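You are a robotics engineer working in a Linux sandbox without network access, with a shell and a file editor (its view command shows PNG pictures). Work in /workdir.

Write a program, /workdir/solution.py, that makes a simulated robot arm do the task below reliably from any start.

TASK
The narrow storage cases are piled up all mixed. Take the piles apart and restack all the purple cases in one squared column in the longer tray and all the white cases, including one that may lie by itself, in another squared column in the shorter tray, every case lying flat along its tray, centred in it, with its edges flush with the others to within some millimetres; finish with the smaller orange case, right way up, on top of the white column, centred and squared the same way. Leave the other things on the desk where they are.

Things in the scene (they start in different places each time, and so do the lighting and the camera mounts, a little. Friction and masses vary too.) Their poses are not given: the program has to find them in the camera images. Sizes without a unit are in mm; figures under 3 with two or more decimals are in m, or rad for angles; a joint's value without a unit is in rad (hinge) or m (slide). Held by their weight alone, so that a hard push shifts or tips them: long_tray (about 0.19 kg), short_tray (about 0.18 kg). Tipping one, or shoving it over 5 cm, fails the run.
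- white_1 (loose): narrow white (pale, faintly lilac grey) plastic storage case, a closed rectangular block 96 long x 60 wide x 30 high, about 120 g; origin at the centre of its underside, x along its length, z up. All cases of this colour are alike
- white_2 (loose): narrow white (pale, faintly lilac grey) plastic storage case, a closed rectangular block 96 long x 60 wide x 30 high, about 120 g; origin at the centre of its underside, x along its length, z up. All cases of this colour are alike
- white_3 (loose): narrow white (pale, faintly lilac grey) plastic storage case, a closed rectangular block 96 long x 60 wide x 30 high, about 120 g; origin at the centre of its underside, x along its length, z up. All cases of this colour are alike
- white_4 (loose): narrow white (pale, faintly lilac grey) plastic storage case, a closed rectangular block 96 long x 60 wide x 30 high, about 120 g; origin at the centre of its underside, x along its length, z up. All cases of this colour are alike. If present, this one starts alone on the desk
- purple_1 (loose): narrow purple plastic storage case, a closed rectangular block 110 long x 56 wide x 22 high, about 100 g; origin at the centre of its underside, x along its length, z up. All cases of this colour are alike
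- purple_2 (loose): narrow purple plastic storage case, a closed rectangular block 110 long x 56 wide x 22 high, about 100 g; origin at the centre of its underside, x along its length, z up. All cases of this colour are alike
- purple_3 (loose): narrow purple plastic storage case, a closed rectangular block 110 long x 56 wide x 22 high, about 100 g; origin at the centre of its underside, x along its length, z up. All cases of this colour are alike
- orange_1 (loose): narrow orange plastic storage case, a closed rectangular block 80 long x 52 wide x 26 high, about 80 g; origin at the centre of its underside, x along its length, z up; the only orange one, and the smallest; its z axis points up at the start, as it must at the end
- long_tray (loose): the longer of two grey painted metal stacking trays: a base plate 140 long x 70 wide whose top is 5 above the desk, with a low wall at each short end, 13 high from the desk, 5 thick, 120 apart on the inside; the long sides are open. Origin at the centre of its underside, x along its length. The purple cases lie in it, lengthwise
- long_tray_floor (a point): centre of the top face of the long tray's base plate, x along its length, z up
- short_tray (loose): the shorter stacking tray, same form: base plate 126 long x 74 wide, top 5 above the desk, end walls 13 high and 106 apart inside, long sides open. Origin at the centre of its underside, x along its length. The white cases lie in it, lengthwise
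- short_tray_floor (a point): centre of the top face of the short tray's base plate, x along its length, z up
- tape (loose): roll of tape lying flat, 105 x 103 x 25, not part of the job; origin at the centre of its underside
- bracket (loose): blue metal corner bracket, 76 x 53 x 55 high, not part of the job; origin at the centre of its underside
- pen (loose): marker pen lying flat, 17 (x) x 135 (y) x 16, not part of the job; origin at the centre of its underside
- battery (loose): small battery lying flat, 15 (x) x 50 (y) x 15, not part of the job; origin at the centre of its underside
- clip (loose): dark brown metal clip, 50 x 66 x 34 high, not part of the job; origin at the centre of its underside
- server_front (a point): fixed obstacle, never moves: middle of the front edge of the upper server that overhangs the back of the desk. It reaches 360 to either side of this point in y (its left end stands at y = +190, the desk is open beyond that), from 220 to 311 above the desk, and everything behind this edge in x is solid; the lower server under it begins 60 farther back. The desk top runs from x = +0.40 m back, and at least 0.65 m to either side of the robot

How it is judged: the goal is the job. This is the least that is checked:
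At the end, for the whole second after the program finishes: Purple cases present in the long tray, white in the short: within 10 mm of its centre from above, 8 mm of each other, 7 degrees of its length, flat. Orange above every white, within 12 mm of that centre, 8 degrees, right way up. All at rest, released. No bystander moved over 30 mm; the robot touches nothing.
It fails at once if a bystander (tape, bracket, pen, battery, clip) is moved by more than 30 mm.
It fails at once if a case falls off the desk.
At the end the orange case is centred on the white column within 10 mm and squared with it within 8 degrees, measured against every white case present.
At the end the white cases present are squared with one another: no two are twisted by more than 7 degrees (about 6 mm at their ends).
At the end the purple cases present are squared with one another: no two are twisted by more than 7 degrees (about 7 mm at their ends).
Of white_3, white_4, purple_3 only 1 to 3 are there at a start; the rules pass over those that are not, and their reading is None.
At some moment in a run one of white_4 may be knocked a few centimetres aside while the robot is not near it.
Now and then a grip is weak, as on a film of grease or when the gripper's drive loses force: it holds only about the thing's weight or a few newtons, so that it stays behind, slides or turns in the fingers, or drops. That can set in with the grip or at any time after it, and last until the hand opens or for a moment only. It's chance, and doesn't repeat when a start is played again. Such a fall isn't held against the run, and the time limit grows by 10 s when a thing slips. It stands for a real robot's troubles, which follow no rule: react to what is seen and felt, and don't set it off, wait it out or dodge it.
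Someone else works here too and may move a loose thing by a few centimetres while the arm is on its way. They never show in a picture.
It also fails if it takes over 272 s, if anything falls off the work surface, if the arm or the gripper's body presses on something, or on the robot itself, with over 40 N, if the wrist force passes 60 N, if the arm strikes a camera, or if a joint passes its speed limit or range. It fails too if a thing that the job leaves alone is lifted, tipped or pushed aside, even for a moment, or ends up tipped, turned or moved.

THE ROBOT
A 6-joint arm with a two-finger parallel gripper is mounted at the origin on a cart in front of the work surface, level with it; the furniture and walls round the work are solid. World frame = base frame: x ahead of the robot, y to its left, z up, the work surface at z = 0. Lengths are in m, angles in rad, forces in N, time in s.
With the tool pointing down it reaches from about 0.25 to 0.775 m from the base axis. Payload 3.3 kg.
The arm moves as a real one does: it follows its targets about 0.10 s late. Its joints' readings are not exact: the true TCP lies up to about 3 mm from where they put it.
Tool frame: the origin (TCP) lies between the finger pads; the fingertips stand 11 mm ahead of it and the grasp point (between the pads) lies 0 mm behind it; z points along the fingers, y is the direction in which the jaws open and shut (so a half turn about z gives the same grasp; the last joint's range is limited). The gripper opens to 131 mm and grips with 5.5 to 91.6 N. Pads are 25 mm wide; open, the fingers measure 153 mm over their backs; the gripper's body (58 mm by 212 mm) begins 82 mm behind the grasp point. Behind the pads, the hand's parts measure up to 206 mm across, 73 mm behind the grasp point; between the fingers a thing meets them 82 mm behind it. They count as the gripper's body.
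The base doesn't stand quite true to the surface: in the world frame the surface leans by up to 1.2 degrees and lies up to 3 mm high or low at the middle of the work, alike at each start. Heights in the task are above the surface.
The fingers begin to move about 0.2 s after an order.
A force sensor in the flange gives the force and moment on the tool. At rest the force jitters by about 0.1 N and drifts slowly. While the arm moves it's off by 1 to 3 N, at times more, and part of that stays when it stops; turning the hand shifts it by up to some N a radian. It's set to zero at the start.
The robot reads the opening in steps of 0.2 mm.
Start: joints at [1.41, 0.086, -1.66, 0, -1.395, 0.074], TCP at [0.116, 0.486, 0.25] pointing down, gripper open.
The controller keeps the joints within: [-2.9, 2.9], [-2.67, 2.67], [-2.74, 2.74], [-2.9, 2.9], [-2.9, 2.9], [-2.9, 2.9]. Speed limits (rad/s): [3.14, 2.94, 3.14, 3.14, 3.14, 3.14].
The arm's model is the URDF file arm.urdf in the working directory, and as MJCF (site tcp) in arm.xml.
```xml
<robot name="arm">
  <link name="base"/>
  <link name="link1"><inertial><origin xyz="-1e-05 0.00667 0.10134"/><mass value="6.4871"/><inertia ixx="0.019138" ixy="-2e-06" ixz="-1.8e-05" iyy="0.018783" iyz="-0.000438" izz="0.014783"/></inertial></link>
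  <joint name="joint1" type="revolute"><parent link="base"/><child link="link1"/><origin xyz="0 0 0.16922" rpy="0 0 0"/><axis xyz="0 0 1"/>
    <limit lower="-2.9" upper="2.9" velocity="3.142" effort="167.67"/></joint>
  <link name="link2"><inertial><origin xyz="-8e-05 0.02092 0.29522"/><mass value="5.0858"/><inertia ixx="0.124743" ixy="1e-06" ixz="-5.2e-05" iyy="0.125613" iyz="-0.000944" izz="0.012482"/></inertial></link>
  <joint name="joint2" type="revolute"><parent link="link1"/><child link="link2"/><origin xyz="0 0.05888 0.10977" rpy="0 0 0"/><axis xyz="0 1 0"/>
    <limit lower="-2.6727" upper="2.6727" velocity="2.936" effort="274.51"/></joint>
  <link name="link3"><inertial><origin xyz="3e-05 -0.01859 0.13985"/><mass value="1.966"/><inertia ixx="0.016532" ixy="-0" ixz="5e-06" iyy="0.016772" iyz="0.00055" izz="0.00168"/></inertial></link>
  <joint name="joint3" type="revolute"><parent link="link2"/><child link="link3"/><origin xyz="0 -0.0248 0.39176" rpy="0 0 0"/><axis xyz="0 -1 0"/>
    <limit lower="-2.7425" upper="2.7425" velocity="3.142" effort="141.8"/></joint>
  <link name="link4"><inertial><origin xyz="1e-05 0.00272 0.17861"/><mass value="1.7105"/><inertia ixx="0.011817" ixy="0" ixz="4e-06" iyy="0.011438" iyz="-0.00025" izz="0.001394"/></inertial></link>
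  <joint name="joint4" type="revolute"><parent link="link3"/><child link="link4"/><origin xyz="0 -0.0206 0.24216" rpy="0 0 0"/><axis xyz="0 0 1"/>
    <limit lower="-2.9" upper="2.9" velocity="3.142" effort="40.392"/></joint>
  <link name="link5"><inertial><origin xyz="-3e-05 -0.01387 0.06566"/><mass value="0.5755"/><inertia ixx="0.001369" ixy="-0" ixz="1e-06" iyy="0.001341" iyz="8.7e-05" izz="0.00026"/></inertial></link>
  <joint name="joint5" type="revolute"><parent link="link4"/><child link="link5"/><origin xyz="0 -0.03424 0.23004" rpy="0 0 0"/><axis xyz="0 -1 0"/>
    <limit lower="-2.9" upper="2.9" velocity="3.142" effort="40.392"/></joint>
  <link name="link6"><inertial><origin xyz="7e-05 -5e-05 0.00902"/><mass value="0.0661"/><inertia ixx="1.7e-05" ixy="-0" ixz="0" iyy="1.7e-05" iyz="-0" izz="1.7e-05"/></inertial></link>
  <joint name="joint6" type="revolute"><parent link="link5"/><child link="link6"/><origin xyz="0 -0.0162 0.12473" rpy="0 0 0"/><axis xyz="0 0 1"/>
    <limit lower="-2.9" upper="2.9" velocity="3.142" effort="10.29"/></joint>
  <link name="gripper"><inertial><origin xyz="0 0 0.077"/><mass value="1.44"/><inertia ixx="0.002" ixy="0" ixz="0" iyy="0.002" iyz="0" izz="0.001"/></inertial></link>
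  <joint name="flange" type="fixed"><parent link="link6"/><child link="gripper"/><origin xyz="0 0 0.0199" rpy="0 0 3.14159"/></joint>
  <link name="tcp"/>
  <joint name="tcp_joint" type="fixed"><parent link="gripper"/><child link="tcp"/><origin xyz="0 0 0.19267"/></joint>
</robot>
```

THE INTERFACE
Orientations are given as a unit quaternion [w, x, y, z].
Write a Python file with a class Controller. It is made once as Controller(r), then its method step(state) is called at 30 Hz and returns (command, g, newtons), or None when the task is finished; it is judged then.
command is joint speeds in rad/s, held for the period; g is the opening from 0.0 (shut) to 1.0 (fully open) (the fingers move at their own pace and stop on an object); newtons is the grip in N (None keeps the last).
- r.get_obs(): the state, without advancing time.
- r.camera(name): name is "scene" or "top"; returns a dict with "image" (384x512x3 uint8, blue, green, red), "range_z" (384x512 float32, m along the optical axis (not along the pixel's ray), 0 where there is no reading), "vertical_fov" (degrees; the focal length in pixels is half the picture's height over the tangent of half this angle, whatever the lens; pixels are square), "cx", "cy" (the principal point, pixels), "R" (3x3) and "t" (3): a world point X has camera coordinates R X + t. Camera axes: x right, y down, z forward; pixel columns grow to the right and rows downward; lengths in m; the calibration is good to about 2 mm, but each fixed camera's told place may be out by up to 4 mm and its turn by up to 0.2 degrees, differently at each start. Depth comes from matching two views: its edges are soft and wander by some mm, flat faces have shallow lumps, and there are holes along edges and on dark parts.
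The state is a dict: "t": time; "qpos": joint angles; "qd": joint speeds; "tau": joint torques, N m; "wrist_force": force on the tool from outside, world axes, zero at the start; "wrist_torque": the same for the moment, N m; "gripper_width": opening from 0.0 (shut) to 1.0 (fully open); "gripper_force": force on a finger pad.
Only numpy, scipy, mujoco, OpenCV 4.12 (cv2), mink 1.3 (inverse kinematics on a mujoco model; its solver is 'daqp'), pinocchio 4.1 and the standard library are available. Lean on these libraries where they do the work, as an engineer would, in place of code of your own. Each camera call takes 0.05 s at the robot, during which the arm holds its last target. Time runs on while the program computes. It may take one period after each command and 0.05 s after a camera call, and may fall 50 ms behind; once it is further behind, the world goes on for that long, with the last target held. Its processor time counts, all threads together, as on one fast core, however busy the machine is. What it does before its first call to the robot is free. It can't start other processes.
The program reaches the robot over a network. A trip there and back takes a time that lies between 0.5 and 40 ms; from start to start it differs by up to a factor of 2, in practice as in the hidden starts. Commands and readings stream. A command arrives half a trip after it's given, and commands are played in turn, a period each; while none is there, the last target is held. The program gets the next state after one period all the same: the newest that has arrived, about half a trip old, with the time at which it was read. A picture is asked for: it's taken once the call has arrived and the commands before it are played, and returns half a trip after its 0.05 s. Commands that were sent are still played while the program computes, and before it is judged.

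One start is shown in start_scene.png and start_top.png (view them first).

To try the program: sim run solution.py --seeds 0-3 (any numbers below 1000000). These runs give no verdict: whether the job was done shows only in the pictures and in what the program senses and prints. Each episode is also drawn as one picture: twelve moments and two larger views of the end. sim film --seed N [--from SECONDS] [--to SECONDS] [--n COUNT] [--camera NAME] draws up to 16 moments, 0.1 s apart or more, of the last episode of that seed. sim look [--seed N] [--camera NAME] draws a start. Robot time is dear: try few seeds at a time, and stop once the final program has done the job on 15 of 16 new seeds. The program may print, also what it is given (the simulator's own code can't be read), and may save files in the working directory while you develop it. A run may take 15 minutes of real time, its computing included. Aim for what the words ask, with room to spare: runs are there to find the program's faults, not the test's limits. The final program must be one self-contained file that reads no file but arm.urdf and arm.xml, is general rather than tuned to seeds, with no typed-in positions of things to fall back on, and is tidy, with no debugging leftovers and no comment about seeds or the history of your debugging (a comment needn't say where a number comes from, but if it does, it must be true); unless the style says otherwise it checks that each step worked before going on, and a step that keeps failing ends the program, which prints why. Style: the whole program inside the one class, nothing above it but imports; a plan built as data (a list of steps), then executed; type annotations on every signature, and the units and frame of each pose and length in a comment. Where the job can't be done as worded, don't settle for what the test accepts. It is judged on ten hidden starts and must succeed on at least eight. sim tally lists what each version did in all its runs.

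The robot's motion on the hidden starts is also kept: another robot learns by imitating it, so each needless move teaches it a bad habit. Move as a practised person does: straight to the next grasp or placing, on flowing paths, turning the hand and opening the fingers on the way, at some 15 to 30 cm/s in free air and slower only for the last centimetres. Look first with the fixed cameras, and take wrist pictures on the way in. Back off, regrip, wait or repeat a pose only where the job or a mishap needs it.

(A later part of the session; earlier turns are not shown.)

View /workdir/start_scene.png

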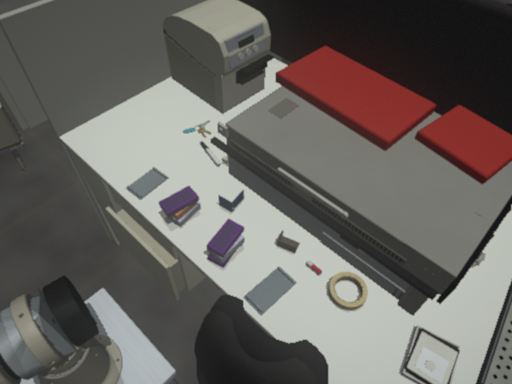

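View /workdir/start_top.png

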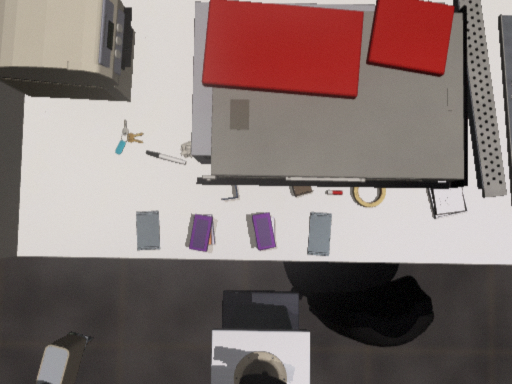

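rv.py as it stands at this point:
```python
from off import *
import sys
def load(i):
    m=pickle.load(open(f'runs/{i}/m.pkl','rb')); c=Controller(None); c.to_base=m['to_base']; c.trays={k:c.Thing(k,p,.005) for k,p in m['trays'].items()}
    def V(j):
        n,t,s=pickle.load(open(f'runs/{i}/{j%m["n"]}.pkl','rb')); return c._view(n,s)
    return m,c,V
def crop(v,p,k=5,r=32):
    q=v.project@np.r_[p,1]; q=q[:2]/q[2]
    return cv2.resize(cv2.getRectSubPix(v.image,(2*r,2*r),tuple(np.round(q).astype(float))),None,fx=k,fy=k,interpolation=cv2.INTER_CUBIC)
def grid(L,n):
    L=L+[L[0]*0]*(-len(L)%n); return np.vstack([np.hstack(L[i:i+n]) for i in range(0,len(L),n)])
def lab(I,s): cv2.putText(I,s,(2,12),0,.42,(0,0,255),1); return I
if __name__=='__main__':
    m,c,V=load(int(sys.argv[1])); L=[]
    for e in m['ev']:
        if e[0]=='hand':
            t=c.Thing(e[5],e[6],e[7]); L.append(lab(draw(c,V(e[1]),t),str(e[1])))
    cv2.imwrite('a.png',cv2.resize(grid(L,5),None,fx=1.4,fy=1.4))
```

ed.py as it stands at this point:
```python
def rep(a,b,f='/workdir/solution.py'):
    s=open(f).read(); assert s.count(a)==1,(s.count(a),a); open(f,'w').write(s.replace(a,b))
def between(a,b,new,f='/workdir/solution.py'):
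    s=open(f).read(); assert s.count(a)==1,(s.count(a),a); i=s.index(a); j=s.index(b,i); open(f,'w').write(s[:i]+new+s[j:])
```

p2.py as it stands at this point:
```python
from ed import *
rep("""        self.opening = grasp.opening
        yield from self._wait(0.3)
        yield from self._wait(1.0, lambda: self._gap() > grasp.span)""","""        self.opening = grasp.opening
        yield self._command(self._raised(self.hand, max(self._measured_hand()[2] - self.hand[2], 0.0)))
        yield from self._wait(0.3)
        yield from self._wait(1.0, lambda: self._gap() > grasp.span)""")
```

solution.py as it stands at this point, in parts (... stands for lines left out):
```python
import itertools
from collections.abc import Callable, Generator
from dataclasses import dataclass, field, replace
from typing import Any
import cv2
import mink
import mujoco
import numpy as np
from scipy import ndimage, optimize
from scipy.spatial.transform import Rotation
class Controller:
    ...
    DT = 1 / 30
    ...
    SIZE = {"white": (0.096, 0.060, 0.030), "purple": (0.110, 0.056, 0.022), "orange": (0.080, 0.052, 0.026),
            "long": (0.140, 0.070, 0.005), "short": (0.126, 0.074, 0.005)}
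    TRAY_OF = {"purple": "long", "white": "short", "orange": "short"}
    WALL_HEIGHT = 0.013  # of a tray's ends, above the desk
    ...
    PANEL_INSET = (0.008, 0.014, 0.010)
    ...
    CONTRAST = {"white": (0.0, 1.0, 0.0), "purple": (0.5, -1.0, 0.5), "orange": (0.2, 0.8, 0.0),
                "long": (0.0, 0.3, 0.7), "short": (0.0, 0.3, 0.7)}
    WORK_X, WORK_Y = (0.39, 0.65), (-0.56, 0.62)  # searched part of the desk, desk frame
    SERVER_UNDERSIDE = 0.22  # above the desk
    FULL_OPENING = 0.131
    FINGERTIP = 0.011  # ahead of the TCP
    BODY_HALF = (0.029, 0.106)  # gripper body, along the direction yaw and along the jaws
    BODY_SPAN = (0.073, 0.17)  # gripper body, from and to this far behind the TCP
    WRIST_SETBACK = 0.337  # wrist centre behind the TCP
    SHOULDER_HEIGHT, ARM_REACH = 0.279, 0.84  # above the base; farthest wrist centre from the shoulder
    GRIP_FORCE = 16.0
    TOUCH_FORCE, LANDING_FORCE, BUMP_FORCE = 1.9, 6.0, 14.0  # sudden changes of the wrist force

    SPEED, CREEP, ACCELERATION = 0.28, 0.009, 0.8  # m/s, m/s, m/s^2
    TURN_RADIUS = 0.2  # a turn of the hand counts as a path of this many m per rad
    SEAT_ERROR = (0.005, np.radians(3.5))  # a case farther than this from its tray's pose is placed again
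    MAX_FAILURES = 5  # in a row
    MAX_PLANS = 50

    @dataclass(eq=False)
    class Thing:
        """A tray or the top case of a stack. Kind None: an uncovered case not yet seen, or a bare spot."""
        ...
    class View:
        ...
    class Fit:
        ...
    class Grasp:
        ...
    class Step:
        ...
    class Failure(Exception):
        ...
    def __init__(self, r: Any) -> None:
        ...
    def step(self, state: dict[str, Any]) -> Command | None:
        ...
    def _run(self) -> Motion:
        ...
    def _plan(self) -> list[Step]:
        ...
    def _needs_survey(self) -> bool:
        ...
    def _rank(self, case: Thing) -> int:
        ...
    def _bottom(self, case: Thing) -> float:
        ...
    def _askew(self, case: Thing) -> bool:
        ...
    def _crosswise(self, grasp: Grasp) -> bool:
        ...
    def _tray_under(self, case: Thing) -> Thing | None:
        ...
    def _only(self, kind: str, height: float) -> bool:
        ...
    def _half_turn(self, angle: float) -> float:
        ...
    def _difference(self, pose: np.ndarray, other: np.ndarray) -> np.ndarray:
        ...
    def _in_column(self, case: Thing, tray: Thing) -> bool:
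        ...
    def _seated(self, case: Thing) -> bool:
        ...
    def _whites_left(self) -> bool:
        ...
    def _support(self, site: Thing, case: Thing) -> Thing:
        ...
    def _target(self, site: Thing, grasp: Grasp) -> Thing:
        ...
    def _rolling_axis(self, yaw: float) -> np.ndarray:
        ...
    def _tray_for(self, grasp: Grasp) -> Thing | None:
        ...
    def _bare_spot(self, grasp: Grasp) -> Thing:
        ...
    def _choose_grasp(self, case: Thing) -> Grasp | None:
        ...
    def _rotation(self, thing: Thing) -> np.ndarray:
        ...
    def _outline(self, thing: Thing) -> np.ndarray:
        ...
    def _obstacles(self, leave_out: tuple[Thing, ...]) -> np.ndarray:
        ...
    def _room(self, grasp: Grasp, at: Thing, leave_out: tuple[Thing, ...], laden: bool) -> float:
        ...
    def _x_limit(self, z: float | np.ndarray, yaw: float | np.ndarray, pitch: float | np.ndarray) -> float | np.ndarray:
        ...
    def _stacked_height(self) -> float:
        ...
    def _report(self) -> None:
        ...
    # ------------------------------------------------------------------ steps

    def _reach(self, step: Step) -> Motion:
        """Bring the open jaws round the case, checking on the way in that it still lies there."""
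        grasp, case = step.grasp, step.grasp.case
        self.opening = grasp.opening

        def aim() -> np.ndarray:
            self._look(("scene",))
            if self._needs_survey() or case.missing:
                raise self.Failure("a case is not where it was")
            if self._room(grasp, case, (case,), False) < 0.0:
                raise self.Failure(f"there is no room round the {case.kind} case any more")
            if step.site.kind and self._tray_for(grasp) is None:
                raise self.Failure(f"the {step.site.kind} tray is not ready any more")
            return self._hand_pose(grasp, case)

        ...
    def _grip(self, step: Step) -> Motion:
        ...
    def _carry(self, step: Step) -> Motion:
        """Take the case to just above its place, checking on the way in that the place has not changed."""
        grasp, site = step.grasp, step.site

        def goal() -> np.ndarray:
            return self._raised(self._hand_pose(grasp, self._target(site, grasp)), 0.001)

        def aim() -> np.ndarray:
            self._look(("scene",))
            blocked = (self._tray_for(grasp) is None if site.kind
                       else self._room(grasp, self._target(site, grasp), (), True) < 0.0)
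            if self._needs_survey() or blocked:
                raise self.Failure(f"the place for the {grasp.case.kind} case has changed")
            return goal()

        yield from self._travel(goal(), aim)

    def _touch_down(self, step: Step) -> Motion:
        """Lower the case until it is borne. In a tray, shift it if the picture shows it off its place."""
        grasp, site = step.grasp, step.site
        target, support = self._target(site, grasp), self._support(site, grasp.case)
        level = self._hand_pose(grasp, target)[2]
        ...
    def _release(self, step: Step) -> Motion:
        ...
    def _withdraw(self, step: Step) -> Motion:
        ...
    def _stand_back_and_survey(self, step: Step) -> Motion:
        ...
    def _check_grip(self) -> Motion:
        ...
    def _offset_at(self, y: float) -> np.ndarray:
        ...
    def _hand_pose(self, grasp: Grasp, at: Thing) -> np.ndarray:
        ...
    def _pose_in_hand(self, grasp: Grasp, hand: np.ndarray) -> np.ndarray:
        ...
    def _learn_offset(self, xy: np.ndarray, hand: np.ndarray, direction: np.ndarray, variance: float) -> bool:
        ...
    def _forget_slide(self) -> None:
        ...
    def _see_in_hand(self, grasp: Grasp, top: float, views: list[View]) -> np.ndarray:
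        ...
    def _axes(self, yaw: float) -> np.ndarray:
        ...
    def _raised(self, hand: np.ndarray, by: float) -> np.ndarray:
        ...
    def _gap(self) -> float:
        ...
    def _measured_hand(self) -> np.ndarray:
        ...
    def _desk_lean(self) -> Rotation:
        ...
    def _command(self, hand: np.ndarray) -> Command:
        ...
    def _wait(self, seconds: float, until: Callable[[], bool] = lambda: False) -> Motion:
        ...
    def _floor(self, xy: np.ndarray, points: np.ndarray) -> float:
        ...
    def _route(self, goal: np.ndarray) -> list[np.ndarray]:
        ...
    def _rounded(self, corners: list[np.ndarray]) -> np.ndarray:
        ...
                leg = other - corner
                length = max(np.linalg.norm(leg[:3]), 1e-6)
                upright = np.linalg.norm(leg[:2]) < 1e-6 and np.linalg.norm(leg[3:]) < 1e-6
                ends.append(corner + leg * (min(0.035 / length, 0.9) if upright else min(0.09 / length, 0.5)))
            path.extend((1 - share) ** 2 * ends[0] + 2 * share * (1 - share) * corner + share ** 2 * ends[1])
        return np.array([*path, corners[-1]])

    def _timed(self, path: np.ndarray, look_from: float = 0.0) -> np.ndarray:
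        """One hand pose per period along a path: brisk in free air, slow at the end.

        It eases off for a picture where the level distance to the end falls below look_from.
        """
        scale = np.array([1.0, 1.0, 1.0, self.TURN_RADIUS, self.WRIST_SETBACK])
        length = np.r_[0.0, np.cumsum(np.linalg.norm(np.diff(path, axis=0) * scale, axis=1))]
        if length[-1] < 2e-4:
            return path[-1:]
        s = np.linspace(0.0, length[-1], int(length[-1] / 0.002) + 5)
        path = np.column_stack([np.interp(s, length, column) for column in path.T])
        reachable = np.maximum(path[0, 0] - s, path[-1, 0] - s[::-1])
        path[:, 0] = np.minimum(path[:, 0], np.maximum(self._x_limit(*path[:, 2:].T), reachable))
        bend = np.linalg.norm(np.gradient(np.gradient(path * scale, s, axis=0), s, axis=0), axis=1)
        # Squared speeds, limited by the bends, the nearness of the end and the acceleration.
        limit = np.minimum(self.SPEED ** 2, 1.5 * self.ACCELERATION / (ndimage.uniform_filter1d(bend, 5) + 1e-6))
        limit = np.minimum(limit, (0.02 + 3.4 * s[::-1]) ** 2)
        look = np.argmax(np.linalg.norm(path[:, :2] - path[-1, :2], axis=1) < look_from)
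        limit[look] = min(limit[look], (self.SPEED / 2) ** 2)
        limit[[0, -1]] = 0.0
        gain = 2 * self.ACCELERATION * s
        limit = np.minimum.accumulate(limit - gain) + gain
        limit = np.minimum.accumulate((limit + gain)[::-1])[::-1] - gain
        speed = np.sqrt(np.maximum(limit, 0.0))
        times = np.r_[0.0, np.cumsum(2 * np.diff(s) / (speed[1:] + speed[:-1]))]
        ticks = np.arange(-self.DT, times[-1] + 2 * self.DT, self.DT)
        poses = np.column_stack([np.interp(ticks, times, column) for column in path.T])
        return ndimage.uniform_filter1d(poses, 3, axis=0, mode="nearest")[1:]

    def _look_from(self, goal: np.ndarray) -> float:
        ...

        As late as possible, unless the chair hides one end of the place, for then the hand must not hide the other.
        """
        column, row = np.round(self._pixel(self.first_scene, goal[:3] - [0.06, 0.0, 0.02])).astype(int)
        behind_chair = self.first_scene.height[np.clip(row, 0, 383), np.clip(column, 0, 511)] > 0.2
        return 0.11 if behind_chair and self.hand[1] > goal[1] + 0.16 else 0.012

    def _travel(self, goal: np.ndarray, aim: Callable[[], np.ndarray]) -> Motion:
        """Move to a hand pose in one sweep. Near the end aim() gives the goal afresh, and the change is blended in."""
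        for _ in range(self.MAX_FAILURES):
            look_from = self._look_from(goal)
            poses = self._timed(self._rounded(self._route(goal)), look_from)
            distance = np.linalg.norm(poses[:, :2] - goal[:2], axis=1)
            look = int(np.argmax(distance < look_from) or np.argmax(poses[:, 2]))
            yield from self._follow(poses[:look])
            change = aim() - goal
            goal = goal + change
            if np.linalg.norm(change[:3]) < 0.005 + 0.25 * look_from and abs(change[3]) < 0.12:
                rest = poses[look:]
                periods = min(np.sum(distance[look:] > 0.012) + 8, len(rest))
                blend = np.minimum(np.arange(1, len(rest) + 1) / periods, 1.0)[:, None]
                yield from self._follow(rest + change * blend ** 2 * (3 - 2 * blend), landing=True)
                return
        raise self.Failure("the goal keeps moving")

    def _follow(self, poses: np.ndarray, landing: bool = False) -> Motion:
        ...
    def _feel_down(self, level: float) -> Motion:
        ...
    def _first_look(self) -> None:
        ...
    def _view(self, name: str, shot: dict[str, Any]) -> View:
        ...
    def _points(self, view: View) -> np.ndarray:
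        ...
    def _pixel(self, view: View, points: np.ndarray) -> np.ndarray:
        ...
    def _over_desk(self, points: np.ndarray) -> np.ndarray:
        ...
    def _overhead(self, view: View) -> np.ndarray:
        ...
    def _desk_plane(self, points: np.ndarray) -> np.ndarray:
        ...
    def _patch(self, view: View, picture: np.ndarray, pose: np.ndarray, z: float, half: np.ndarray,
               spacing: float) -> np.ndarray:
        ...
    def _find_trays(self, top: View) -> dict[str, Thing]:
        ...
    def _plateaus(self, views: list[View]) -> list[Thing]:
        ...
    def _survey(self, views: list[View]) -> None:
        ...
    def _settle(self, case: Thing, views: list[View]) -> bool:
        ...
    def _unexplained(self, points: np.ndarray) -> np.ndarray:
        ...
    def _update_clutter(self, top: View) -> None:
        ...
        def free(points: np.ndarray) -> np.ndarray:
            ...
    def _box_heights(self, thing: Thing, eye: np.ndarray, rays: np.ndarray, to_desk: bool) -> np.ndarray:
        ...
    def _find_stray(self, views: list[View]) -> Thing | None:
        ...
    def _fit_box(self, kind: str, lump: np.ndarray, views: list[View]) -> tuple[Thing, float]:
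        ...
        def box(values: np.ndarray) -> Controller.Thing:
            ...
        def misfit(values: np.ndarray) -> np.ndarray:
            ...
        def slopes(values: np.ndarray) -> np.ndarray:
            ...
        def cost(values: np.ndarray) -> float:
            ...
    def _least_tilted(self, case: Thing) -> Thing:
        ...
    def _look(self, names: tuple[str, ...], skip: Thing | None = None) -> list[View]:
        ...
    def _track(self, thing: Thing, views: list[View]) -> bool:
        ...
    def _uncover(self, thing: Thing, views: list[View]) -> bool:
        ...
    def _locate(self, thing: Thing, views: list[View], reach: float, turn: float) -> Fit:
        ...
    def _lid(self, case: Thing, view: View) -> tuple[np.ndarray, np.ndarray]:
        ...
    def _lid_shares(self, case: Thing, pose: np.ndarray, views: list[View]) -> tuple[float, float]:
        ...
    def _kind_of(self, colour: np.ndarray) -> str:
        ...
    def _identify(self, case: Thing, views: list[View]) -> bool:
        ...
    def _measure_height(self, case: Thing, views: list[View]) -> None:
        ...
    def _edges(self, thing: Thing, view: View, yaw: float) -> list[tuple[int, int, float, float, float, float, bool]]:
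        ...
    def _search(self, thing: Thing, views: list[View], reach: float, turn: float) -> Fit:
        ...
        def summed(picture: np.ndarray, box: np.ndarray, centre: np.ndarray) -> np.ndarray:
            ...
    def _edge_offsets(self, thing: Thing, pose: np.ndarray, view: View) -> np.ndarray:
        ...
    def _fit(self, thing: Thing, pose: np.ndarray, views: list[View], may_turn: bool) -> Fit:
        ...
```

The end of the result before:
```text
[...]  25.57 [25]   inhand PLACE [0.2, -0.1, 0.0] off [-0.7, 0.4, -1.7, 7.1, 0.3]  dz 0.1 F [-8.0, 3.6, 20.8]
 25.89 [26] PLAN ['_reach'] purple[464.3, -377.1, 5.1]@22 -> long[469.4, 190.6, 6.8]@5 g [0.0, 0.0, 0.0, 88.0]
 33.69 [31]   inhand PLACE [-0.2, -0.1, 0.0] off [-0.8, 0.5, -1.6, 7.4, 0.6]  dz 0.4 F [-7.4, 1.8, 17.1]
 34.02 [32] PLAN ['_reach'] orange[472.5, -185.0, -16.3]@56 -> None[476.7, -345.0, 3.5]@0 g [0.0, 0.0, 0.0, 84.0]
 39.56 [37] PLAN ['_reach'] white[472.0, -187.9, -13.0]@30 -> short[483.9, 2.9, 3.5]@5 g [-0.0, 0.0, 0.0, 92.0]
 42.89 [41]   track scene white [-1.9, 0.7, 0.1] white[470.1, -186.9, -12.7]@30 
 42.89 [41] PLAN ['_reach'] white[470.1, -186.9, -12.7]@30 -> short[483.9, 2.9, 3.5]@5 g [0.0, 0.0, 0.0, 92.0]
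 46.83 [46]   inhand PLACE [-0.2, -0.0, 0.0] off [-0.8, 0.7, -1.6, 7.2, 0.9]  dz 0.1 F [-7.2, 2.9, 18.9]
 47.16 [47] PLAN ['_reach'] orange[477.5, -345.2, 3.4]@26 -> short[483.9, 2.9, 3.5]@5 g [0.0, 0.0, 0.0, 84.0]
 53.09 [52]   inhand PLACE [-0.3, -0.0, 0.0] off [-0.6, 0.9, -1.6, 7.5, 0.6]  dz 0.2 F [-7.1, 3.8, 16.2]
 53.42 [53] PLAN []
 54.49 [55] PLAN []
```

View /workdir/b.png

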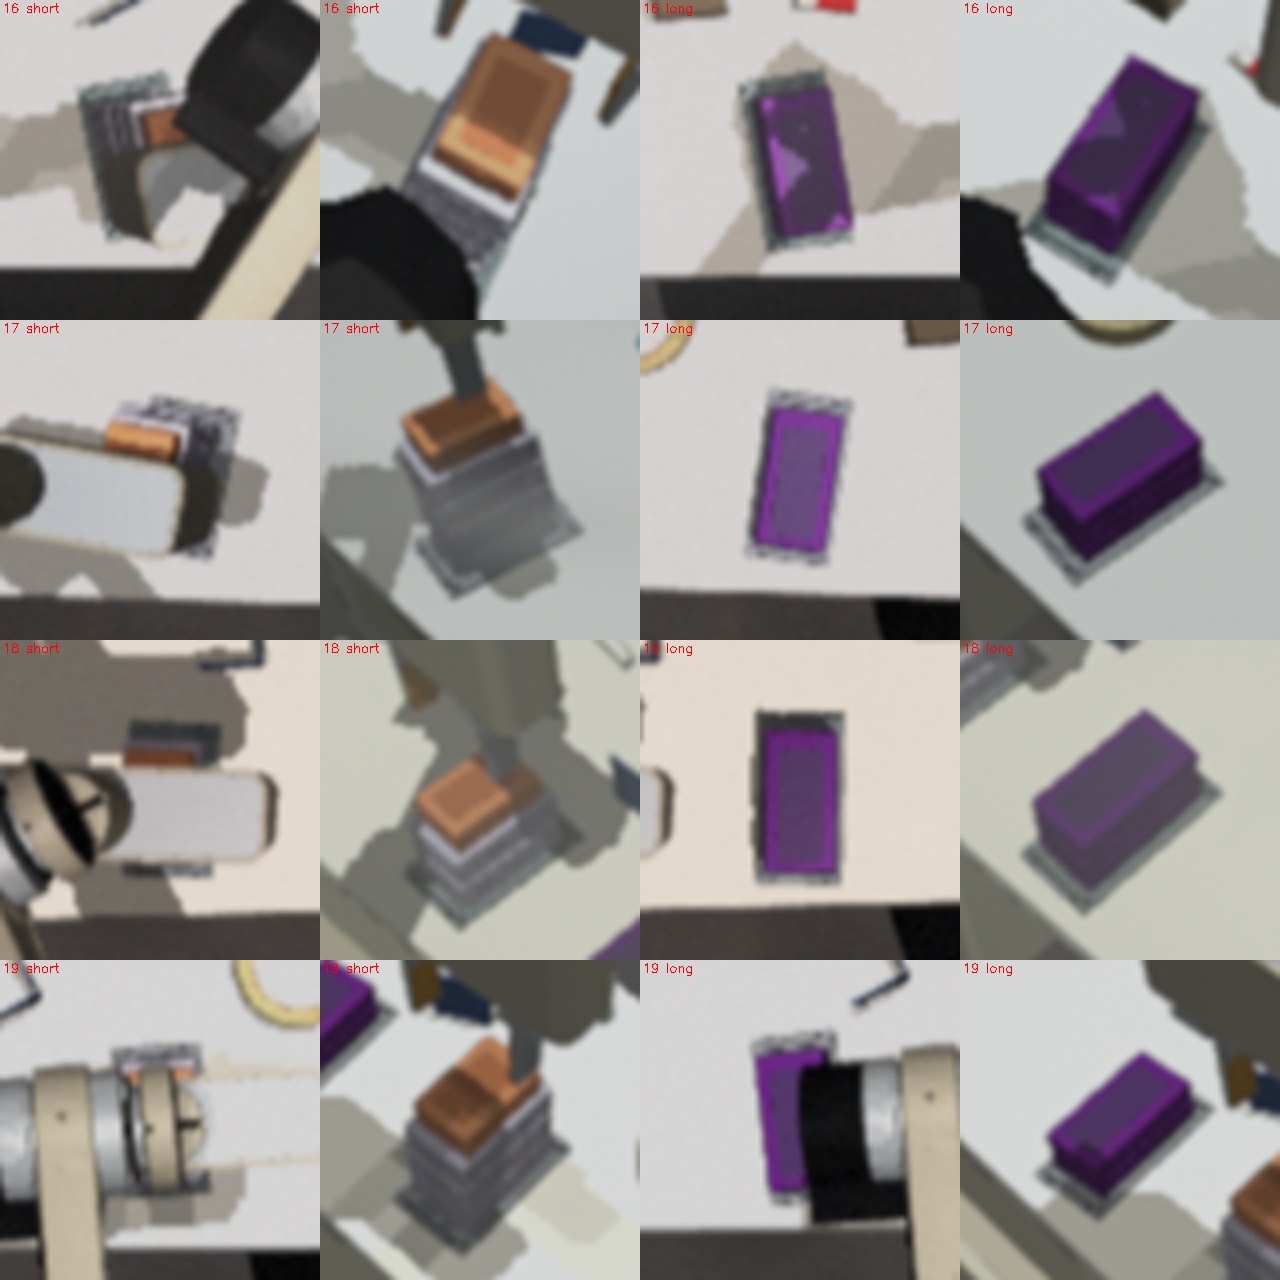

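```bash
cd /workdir && cat > v5.py <<'E'
from rv import *
i=int(sys.argv[1]); m,c,V=load(i); k=sys.argv[2]
L=[lab(crop(V(j),[*m['trays'][k][:2],.035],4,40),str(j)) for j in map(int,sys.argv[3:])]
cv2.imwrite('b.png',grid(L,4))
E
python v5.py 17 short 7 8 9 10 11 12 13 14 15 16 17 18; cat logs/17.txt | sed -n 1,14p | cut -c1-150
```

View /workdir/b.png

```text
  0.00 [1] PLAN ['_reach'] white[461.3, 183.1, 5.7]@30 -> short[477.5, 379.9, -9.0]@5 g [0.0, 0.0, 0.0, 92.0] | white[474.7, -386.7, -5.2]@108 purple[
  3.83 [4]   inhand pick [0.0, 0.2, 0.0] off [0.2, 1.6, 1.8, 0.8, 0.5]  dz 0.0 F [-0.5, 2.3, 0.3]
  6.13 [6]   inhand PLACE [0.4, -0.1, 0.0] off [0.2, 0.5, 1.9, 1.1, 0.4]  dz 0.0 F [-0.1, 1.1, 14.7]
  6.47 [7] PLAN ['_reach'] white[474.8, -386.8, -5.1]@108 -> short[477.8, 379.9, -9.0]@5 g [0.0, 0.0, 0.0, 92.0] | white[474.8, -386.8, -5.1]@108 purp
 10.93 [10]   track scene white [3.5, 2.9, -1.9] white[481.6, 383.0, -10.9]@35 
 10.93 [10]   inhand pick [0.1, 1.7, 0.0] off [0.1, 0.5, 1.1, 3.6, 0.5]  dz 0.0 F [0.1, 1.8, 0.8]
 14.07 [11]   track scene None [7.3, 2.1, -10.5] purple[482.0, -384.7, -15.6]@78 
 15.17 [12]   inhand PLACE [-0.5, -0.2, 0.0] off [0.2, 1.1, 1.2, 3.9, 0.7]  dz 0.2 F [-1.7, 1.6, 12.5]
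 15.50 [13] PLAN ['_reach'] purple[470.0, -187.3, -7.4]@74 -> long[472.7, -7.1, -7.0]@5 g [-0.0, 0.0, 0.0, 88.0] | purple[470.0, -187.3, -7.4]@74 purp
 19.23 [16]   inhand pick [0.1, 0.1, 0.0] off [0.1, 1.1, 1.2, 4.1, 0.5]  dz 0.0 F [1.3, 2.5, 1.2]
 20.23 [17]   track scene None [0.2, 0.2, 6.7] white[470.2, -187.2, -0.6]@52 
 21.46 [18]   inhand PLACE [0.1, -0.0, 0.0] off [0.1, 1.0, 1.2, 4.1, 0.4]  dz -0.1 F [-3.5, 4.8, 24.6]
 21.79 [19] PLAN ['_reach'] white[470.3, -187.2, -0.8]@52 -> short[477.8, 379.9, -9.0]@5 g [-0.0, 0.0, 0.0, 92.0] | purple[482.0, -384.7, -15.4]@78 wh
 24.12 [22]   inhand pick [-0.0, -0.0, 0.0] off [0.1, 1.0, 1.2, 4.1, 0.6]  dz 0.0 F [0.9, 2.7, 0.1]
```

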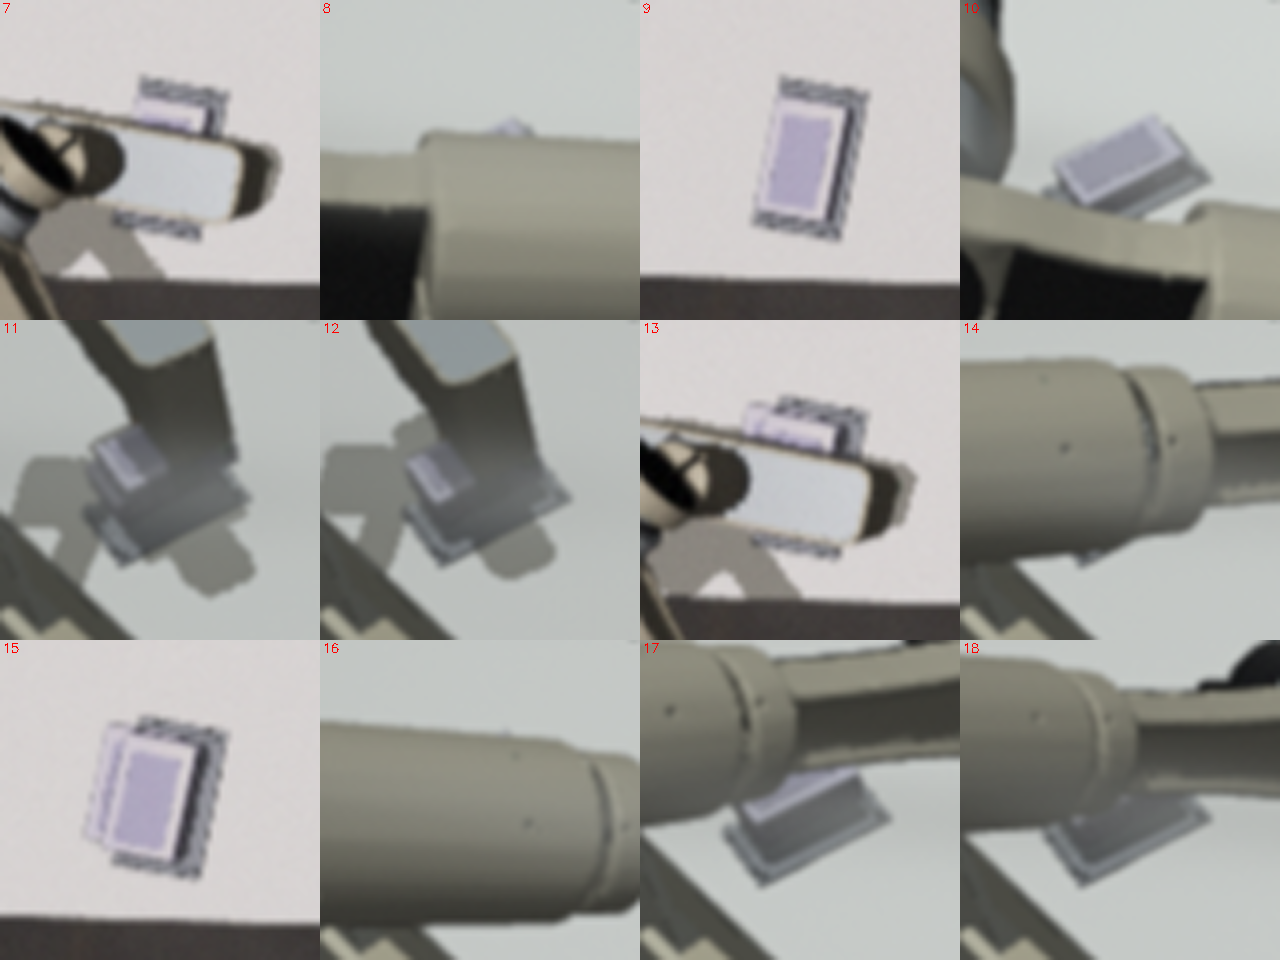

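```bash
cd /workdir && cat > v6.py <<'E'
from rv import *
import re
def layers(c,v,tray,n):
    P=c._points(v)[v.depth>0]; L=np.c_[(P[:,:2]-tray[:2])@c._axes(tray[2]).T,P[:,2]]
    L=L[(np.abs(L[:,0])<.09)&(np.abs(L[:,1])<.09)]; out=[]
    for k in range(n):
        z=.005+.03*k+.015; s=L[(np.abs(L[:,2]-z)<.007)]
        a=s[(np.abs(s[:,0])<.032)&(s[:,1]<.03)&(s[:,1]>-.075)]; b=s[(np.abs(s[:,1])<.018)&(s[:,0]<0)&(s[:,0]>-.07)]
        out.append(f"({len(a):3d} {np.median(a[:,1])*1e3+30 if len(a)>15 else np.nan:5.1f} |{len(b):3d} {np.median(b[:,0])*1e3+48 if len(b)>8 else np.nan:5.1f})")
    return ' '.join(out)
for i in map(int,sys.argv[1:]):
    m,c,V=load(i); tr=m['trays']['short']; print('run',i,tr*U,V(1).eye)
    pl=[e[1] for e in m['ev'] if e[0]=='hand' and e[2]=='white' and np.linalg.norm(e[6][:2]-tr[:2])<.02]
    for j in range(m['n']):
        v=V(j); n=sum(p<=j for p in pl)
        if v.name=='scene' and n: print(j,'P' if j in pl else ' ',layers(c,v,tr,min(n,4)))
E
python v6.py 17 16 18 19
```

```text
run 17 [477.8 379.9  -9. ] [ 0.1 -0.5  1. ]
6 P ( 43  -8.7 | 17  -2.8)
8   (  0   nan |  0   nan)
10   ( 62   0.1 |  5   nan)
11   ( 19  12.5 | 25   9.2)
12 P ( 26  12.8 | 27  15.4) ( 33   0.8 |  8   nan)
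14   (  5   nan |  0   nan) (  0   nan |  0   nan)
16   (  0   nan |  0   nan) (  0   nan |  0   nan)
17   ( 19  11.8 | 16   1.8) ( 54  -0.4 |  4   nan)
18   ( 21  10.9 | 24   1.8) (  8   nan |  1   nan)
20   (  0   nan |  0   nan) (  0   nan |  0   nan)
22   (  0   nan |  0   nan) (  0   nan |  0   nan)
23   ( 20  11.5 | 18   3.6) ( 41  -0.6 | 11   0.8)
24 P ( 23  11.1 | 13   2.3) ( 43  -1.3 |  2   nan) ( 54  -4.4 | 13   0.5)
26   (  0   nan |  0   nan) (  0   nan |  0   nan) (  0   nan |  0   nan)
28   (  0   nan |  0   nan) (  0   nan |  0   nan) (  1   nan |  0   nan)
29   ( 29  12.0 | 18   6.7) ( 46  -0.7 |  1   nan) ( 15   nan |  0   nan)
30   ( 23  11.8 | 20   7.2) ( 43  -0.5 |  3   nan) ( 11   nan |  0   nan)
32   (  0   nan |  0   nan) (  0   nan |  0   nan) ( 21  -3.1 |  9   1.5)
34   ( 21   7.8 |  0   nan) ( 54  -2.1 |  4   nan) ( 74   2.8 |  1   nan)
35   ( 31  13.4 | 21   7.7) ( 47   1.8 |  5   nan) ( 52   0.4 |  1   nan)
36   ( 26  10.9 | 23  12.0) ( 51  -0.4 |  5   nan) ( 49   0.3 |  1   nan)
38   (  0   nan |  0   nan) (  0   nan |  1   nan) ( 83   0.2 |  9   2.9)
40   ( 35  10.5 |  2   nan) ( 44  -0.6 |  0   nan) ( 71  -0.2 |  1   nan)
41   ( 29  10.4 | 15  11.2) ( 57   0.5 |  0   nan) ( 92   2.1 | 15   5.6)
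43   (  0   nan |  0   nan) (  0   nan |  0   nan) (  1   nan |  0   nan)
45   ( 13   nan |  0   nan) ( 21  -4.0 |  0   nan) ( 29  -3.8 |  0   nan)
46   ( 23  13.1 | 15  23.1) ( 47   1.3 |  0   nan) ( 56   0.3 |  9   1.0)
47 P ( 29  14.1 | 30  10.9) ( 47   1.0 |  7   nan) ( 57   1.4 |  9   0.6) ( 51  -3.0 | 13   2.1)
49   ( 26  13.8 | 21  15.3) ( 44   0.3 |  7   nan) ( 59  -1.5 |  6   nan) ( 69   0.4 | 11   4.4)
51   ( 28   9.2 | 14   1.5) ( 47  -1.9 |  6   nan) ( 56  -0.4 |  9   0.9) ( 72  -0.5 | 11   5.2)
52   ( 24  12.8 | 20  15.0) ( 44  -0.6 |  0   nan) ( 60  -2.3 |  5   nan) ( 57  -2.6 | 10   5.4)
53   ( 22  11.3 | 18   1.0) ( 51  -0.6 |  3   nan) ( 64   0.2 | 10   0.7) ( 58  -0.7 |  7   nan)
55   ( 32  12.9 | 22   9.8) ( 43   1.5 |  3   nan) ( 53  -0.4 |  7   nan) ( 75  -1.6 | 11   3.7)
58   ( 27  13.9 | 26  17.7) ( 43   0.2 |  8   nan) ( 64   0.1 |  7   nan) ( 68   1.5 | 12   2.1)
run 16 [ 461.1 -384.8   10.5] [ 0.1 -0.5  1. ]
6 P ( 29  -3.5 |  0   nan)
8   ( 51   0.3 |  0   nan)
10   ( 59   1.0 |  0   nan)
11   ( 43   0.5 |  0   nan)
12 P ( 21  -8.5 |  0   nan) ( 20   3.3 |  0   nan)
14   ( 19  -2.9 |  0   nan) ( 38   2.8 |  0   nan)
16   ( 26  -2.4 |  0   nan) ( 51   5.3 |  0   nan)
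17   ( 30  -3.2 |  0   nan) ( 44   3.8 |  0   nan)
18   ( 26  -2.6 |  0   nan) ( 43   4.4 |  0   nan)
20   ( 27  -3.3 |  0   nan) ( 46   3.7 |  0   nan)
22   ( 22  -3.1 |  0   nan) ( 43   4.5 |  0   nan)
23   ( 22  -3.5 |  0   nan) ( 51   4.5 |  0   nan)
24 P ( 16  -7.8 |  0   nan) (  4   nan |  0   nan) ( 23   1.4 | 24   1.3)
26   ( 14   nan |  0   nan) (  4   nan |  0   nan) ( 41   5.4 | 24   2.1)
28   ( 17  -7.3 |  0   nan) (  5   nan |  0   nan) ( 38   4.3 | 24   1.7)
29   ( 18  -7.1 |  0   nan) (  2   nan |  0   nan) ( 45  53.3 | 24   1.4)
30   ( 23  -6.5 |  0   nan) (  7   nan |  0   nan) ( 47   4.1 | 21   2.8)
32   ( 16  -6.7 |  0   nan) (  7   nan |  0   nan) ( 46   4.3 | 30   1.1)
34   ( 22  -6.6 |  0   nan) (  9   nan |  0   nan) ( 49   3.3 | 24   1.9)
35   ( 17  -5.8 |  0   nan) (  6   nan |  0   nan) ( 50  29.4 | 23   1.3)
36   ( 20  -6.0 |  0   nan) (  9   nan |  0   nan) ( 42   4.7 | 24   1.9)
38   ( 21  -6.3 |  0   nan) ( 10   nan |  0   nan) ( 45   3.4 | 25  -0.1)
40   ( 18  -6.3 |  0   nan) (  3   nan |  0   nan) ( 45   4.4 | 26   0.5)
41   ( 18  -7.5 |  0   nan) (  9   nan |  0   nan) ( 46   3.1 | 34   1.3)
43   ( 18  -7.3 |  0   nan) ( 10   nan |  0   nan) ( 42  29.6 | 23  -1.2)
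45   ( 19  -6.4 |  0   nan) ( 11   nan |  0   nan) ( 47   3.9 | 34   0.3)
46   ( 13   nan |  0   nan) (  6   nan |  0   nan) ( 46  54.3 | 31   0.1)
47 P ( 14   nan |  0   nan) (  3   nan |  0   nan) (  5   nan | 24   0.9) ( 27  51.6 | 48   2.8)
49   ( 15   nan |  0   nan) (  2   nan |  0   nan) ( 11   nan | 21   0.4) ( 46  27.6 | 45   0.7)
51   ( 18  -8.8 |  0   nan) (  7   nan |  0   nan) ( 19  -0.2 | 25   1.9) ( 40   3.6 | 47   1.8)
52   ( 18  -8.8 |  0   nan) (  5   nan |  0   nan) ( 10   nan | 19   1.0) ( 34   2.9 | 44   1.7)
53   ( 14   nan |  0   nan) (  7   nan |  0   nan) (  7   nan | 27   0.6) ( 18  52.8 | 51   2.0)
55   ( 12   nan |  0   nan) (  3   nan |  0   nan) (  7   nan | 23   1.7) ( 25  54.5 | 45   2.2)
58   ( 15   nan |  0   nan) (  0   nan |  0   nan) (  4   nan | 27   1.3) ( 20   1.0 | 42   1.8)
run 18 [469.  194.5  -3.3] [ 0.1 -0.5  1. ]
18 P ( 46  -5.1 | 35  -2.1)
20   ( 54   2.2 | 28  -3.6)
22   (  0   nan |  0   nan)
23   ( 59   1.0 | 30  -2.4)
24   ( 64   1.5 | 31  -1.3)
26   ( 61   1.2 | 19  -1.5)
28   ( 62  -1.1 | 30  -2.5)
29   (  3   nan |  0   nan)
31   ( 65  -1.5 | 30  -0.4)
33   ( 56   0.3 | 31  -2.7)
34   ( 57  -1.3 | 26  -2.8)
35 P ( 46  -1.2 | 30  -2.2) ( 35  -3.3 | 13   3.8)
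37   ( 58  -1.1 | 28  -5.9) ( 60  -1.7 | 14   1.6)
39   (  0   nan |  0   nan) (  0   nan |  0   nan)
40   ( 58  -1.9 | 27  -3.0) ( 30  -2.9 | 16   2.2)
41   ( 58  -1.3 | 21  -2.3) ( 48  -1.9 | 13   2.0)
43   ( 52   1.5 | 24  -3.9) ( 47  -2.2 | 17   0.6)
46   ( 57  -1.8 | 26  -3.6) ( 50  -1.3 | 17   3.1)
run 19 [483.9   2.9   3.5] [ 0.1 -0.5  1. ]
7 P ( 34  -6.8 | 29  -1.3)
9   ( 49   1.4 | 29  -2.3)
11   ( 20  -1.7 | 27   0.8)
12   ( 24  -2.3 | 23  -0.3)
13 P ( 31  -1.7 | 21  -1.7) ( 33  -3.2 | 24  -0.6)
15   ( 34   0.8 | 17  -2.0) ( 51  -0.5 | 21  -2.2)
17   ( 39  -0.1 | 20  -0.0) ( 56   1.4 | 19  -1.4)
18   ( 39  -1.0 | 23  -1.1) ( 60  -0.9 | 24  -1.1)
20   ( 36   0.2 | 22   0.0) ( 54   1.6 | 24  -0.9)
21   ( 39  -1.5 | 21  -2.2) ( 53  -0.5 | 23  -2.7)
23   ( 43   0.5 | 20  -1.5) ( 44   1.0 | 23   0.0)
24   ( 37   0.1 | 17   0.1) ( 54   1.2 | 21  -1.4)
25   ( 36   0.3 | 20   0.3) ( 55   0.7 | 25  -0.4)
27   ( 38  -1.8 | 24   0.5) ( 50   0.2 | 24  -0.1)
29   ( 13   nan | 19  -0.1) (  0   nan |  4   nan)
30   ( 34  -0.6 | 20  -1.7) ( 53   0.0 | 22  -3.6)
31   ( 38  -0.5 | 20  -0.5) ( 65   0.6 | 27  -0.7)
33   ( 43   0.2 | 28  -0.9) ( 52   0.2 | 23  -0.0)
35   ( 42   1.1 | 23  -2.3) ( 49   2.3 | 24  -2.7)
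36   ( 36   0.8 | 28  -1.8) ( 48   0.3 | 19  -0.6)
38   ( 34   0.3 | 23  -1.6) ( 52   0.6 | 24  -0.4)
40   ( 48  -0.3 | 24  -0.1) ( 61   1.2 | 22  -0.4)
41   ( 38   0.4 | 22  -0.5) ( 64   1.0 | 22  -1.7)
42   ( 32  -0.0 | 24  -0.8) ( 54   0.5 | 23  -0.6)
44   ( 49   0.1 | 25  -1.1) ( 56   0.9 | 22  -2.1)
45   ( 22  -1.9 | 22  -2.0) (  5   nan | 22  -3.2)
46 P ( 35  -0.5 | 22  -0.4) ( 35  -2.1 | 23  -1.7) ( 36   0.2 | 28   0.3)
48   ( 42   0.3 | 22   0.4) ( 36   3.0 | 21  -0.8) ( 54   1.8 | 23  -0.0)
50   ( 34  -1.1 | 22   0.3) ( 21  -3.0 | 19  -1.4) (  9   nan | 17  -1.8)
51   ( 44   1.1 | 21  -0.9) ( 32   0.8 | 20  -2.9) ( 14   nan | 32  -0.8)
52   ( 41  -0.8 | 21   1.2) ( 43   1.1 | 17  -0.2) ( 31   0.3 | 22   0.3)
54   ( 39  -1.3 | 23  -1.5) ( 47  -0.6 | 18  -2.1) ( 47  -0.3 | 30  -0.8)
57   ( 31  -0.9 | 24  -1.4) ( 43   0.2 | 20  -0.9) ( 39   0.8 | 25   0.4)
```

```bash
cd /workdir && cat > p2.py <<'E'
from ed import *
rep("""        def aim() -> np.ndarray:
            self._look(("scene",))
            if self._needs_survey() or case.missing:""","""        def aim(camera: str) -> np.ndarray:
            self._look((camera,))
            if self._needs_survey() or case.missing:""")
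rep("""        def aim() -> np.ndarray:
            self._look(("scene",))
            blocked""","""        def aim(camera: str) -> np.ndarray:
            self._look((camera,))
            blocked""")
rep("""        yield from self._travel(goal(), aim)
""","""        # A low white column is easily knocked aside, and the hand will hide it from close by.
        support = self._support(site, grasp.case)
        yield from self._travel(goal(), aim, glance=support.kind == "white" and support.top < 0.08)
""")
rep("""    def _timed(self, path: np.ndarray, look_from: float = 0.0) -> np.ndarray:""","""    def _timed(self, path: np.ndarray, looks_from: tuple[float, ...] = ()) -> np.ndarray:""")
rep("""falls below look_from.""","""falls below one of looks_from.""")
rep("""        look = np.argmax(np.linalg.norm(path[:, :2] - path[-1, :2], axis=1) < look_from)
        limit[look] = min(limit[look], (self.SPEED / 2) ** 2)
""","""        for look_from in looks_from:
            look = np.argmax(np.linalg.norm(path[:, :2] - path[-1, :2], axis=1) < look_from)
            limit[look] = min(limit[look], (0.6 * self.SPEED) ** 2)
""")
between("    def _travel(self, goal","            if np.linalg.norm(change[:3]) <",'''    def _travel(self, goal: np.ndarray, aim: Callable[[str], np.ndarray], glance: bool = False) -> Motion:
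        """Move to a hand pose in one sweep. Near the end aim(camera) renews the goal, and the change is blended in.

        With glance, the goal is also checked from above, just before the hand covers it.
        """
        for _ in range(self.MAX_FAILURES):
            look_from = self._look_from(goal)
            glance = glance and look_from < 0.05 and np.linalg.norm(goal[:2] - self.hand[:2]) > self.GLANCE_FROM
            looks_from = (self.GLANCE_FROM, look_from) if glance else (look_from,)
            poses = self._timed(self._rounded(self._route(goal)), looks_from)
            distance = np.linalg.norm(poses[:, :2] - goal[:2], axis=1)
            look = int(np.argmax(distance < look_from) or np.argmax(poses[:, 2]))
            early = int(np.argmax(distance < self.GLANCE_FROM)) if glance else 0
            if glance:
                yield from self._follow(poses[:early])
                aim("top")
            yield from self._follow(poses[early:look])
            change = aim("scene") - goal
            goal = goal + change
''')
rep("""    SEAT_ERROR =""","""    GLANCE_FROM = 0.16  # level distance from which the hand leaves a place in view of the top camera
    SEAT_ERROR =""")
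rep("(0.6 * self.SPEED) ** 2","(self.SPEED / 2) ** 2")
E
python p2.py; time sim run dev.py --seeds 12,17,18,19
```

```text
seed 12: ran (67.55 s, 0.19 s of it while the program computed)
  peaks (forces smoothed over 0.04 s; joint_speed as a share of its limit): {'wrist_N': 23.23, 'joint_speed': 0.24}; upsets: ['white_4 knocked at 10.9 s']
  printed:
    run 20
    52.8 s: the white case slipped and stayed behind
    Column with purple on top: 71 mm high, 0.8 mm and 0.2 degrees off its tray
    Column with orange on top: 151 mm high, 1.4 mm and 0.2 degrees off its tray
seed 17: ran (74.95 s, 0.24 s of it while the program computed)
  peaks (forces smoothed over 0.04 s; joint_speed as a share of its limit): {'wrist_N': 22.32, 'joint_speed': 0.26}; upsets: ['white_4 knocked at 20.9 s']
  printed:
    run 22
    Column with purple on top: 71 mm high, 1.8 mm and 0.0 degrees off its tray
    Column with orange on top: 151 mm high, 1.4 mm and 0.0 degrees off its tray
seed 18: ran (61.35 s, 0.21 s of it while the program computed)
  peaks (forces smoothed over 0.04 s; joint_speed as a share of its limit): {'wrist_N': 21.58, 'joint_speed': 0.31}; upsets: ['short_tray was moved 35 mm at 8.0 s']
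  printed:
    run 23
    Column with purple on top: 71 mm high, 0.5 mm and 0.4 degrees off its tray
    Column with orange on top: 121 mm high, 1.1 mm and 0.0 degrees off its tray
seed 19: ran (69.16 s, 0.21 s of it while the program computed)
  peaks (forces smoothed over 0.04 s; joint_speed as a share of its limit): {'wrist_N': 29.1, 'joint_speed': 0.34}; upsets: ['white_4 knocked at 9.3 s']
  printed:
    run 21
    9.3 s: the short tray is not ready any more
    33.1 s: the purple case slipped and stayed behind
    Column with purple on top: 49 mm high, 1.1 mm and 0.9 degrees off its tray
    Column with orange on top: 151 mm high, 1.2 mm and 0.3 degrees off its tray
seed 12 drawn, picture: /workdir/pics/film_39_12.png
seed 17 drawn, picture: /workdir/pics/film_39_17.png
seed 18 drawn, picture: /workdir/pics/film_39_18.png
seed 19 drawn, picture: /workdir/pics/film_39_19.png
4 run

real	1m37.363s
user	0m0.026s
sys	0m0.011s
```

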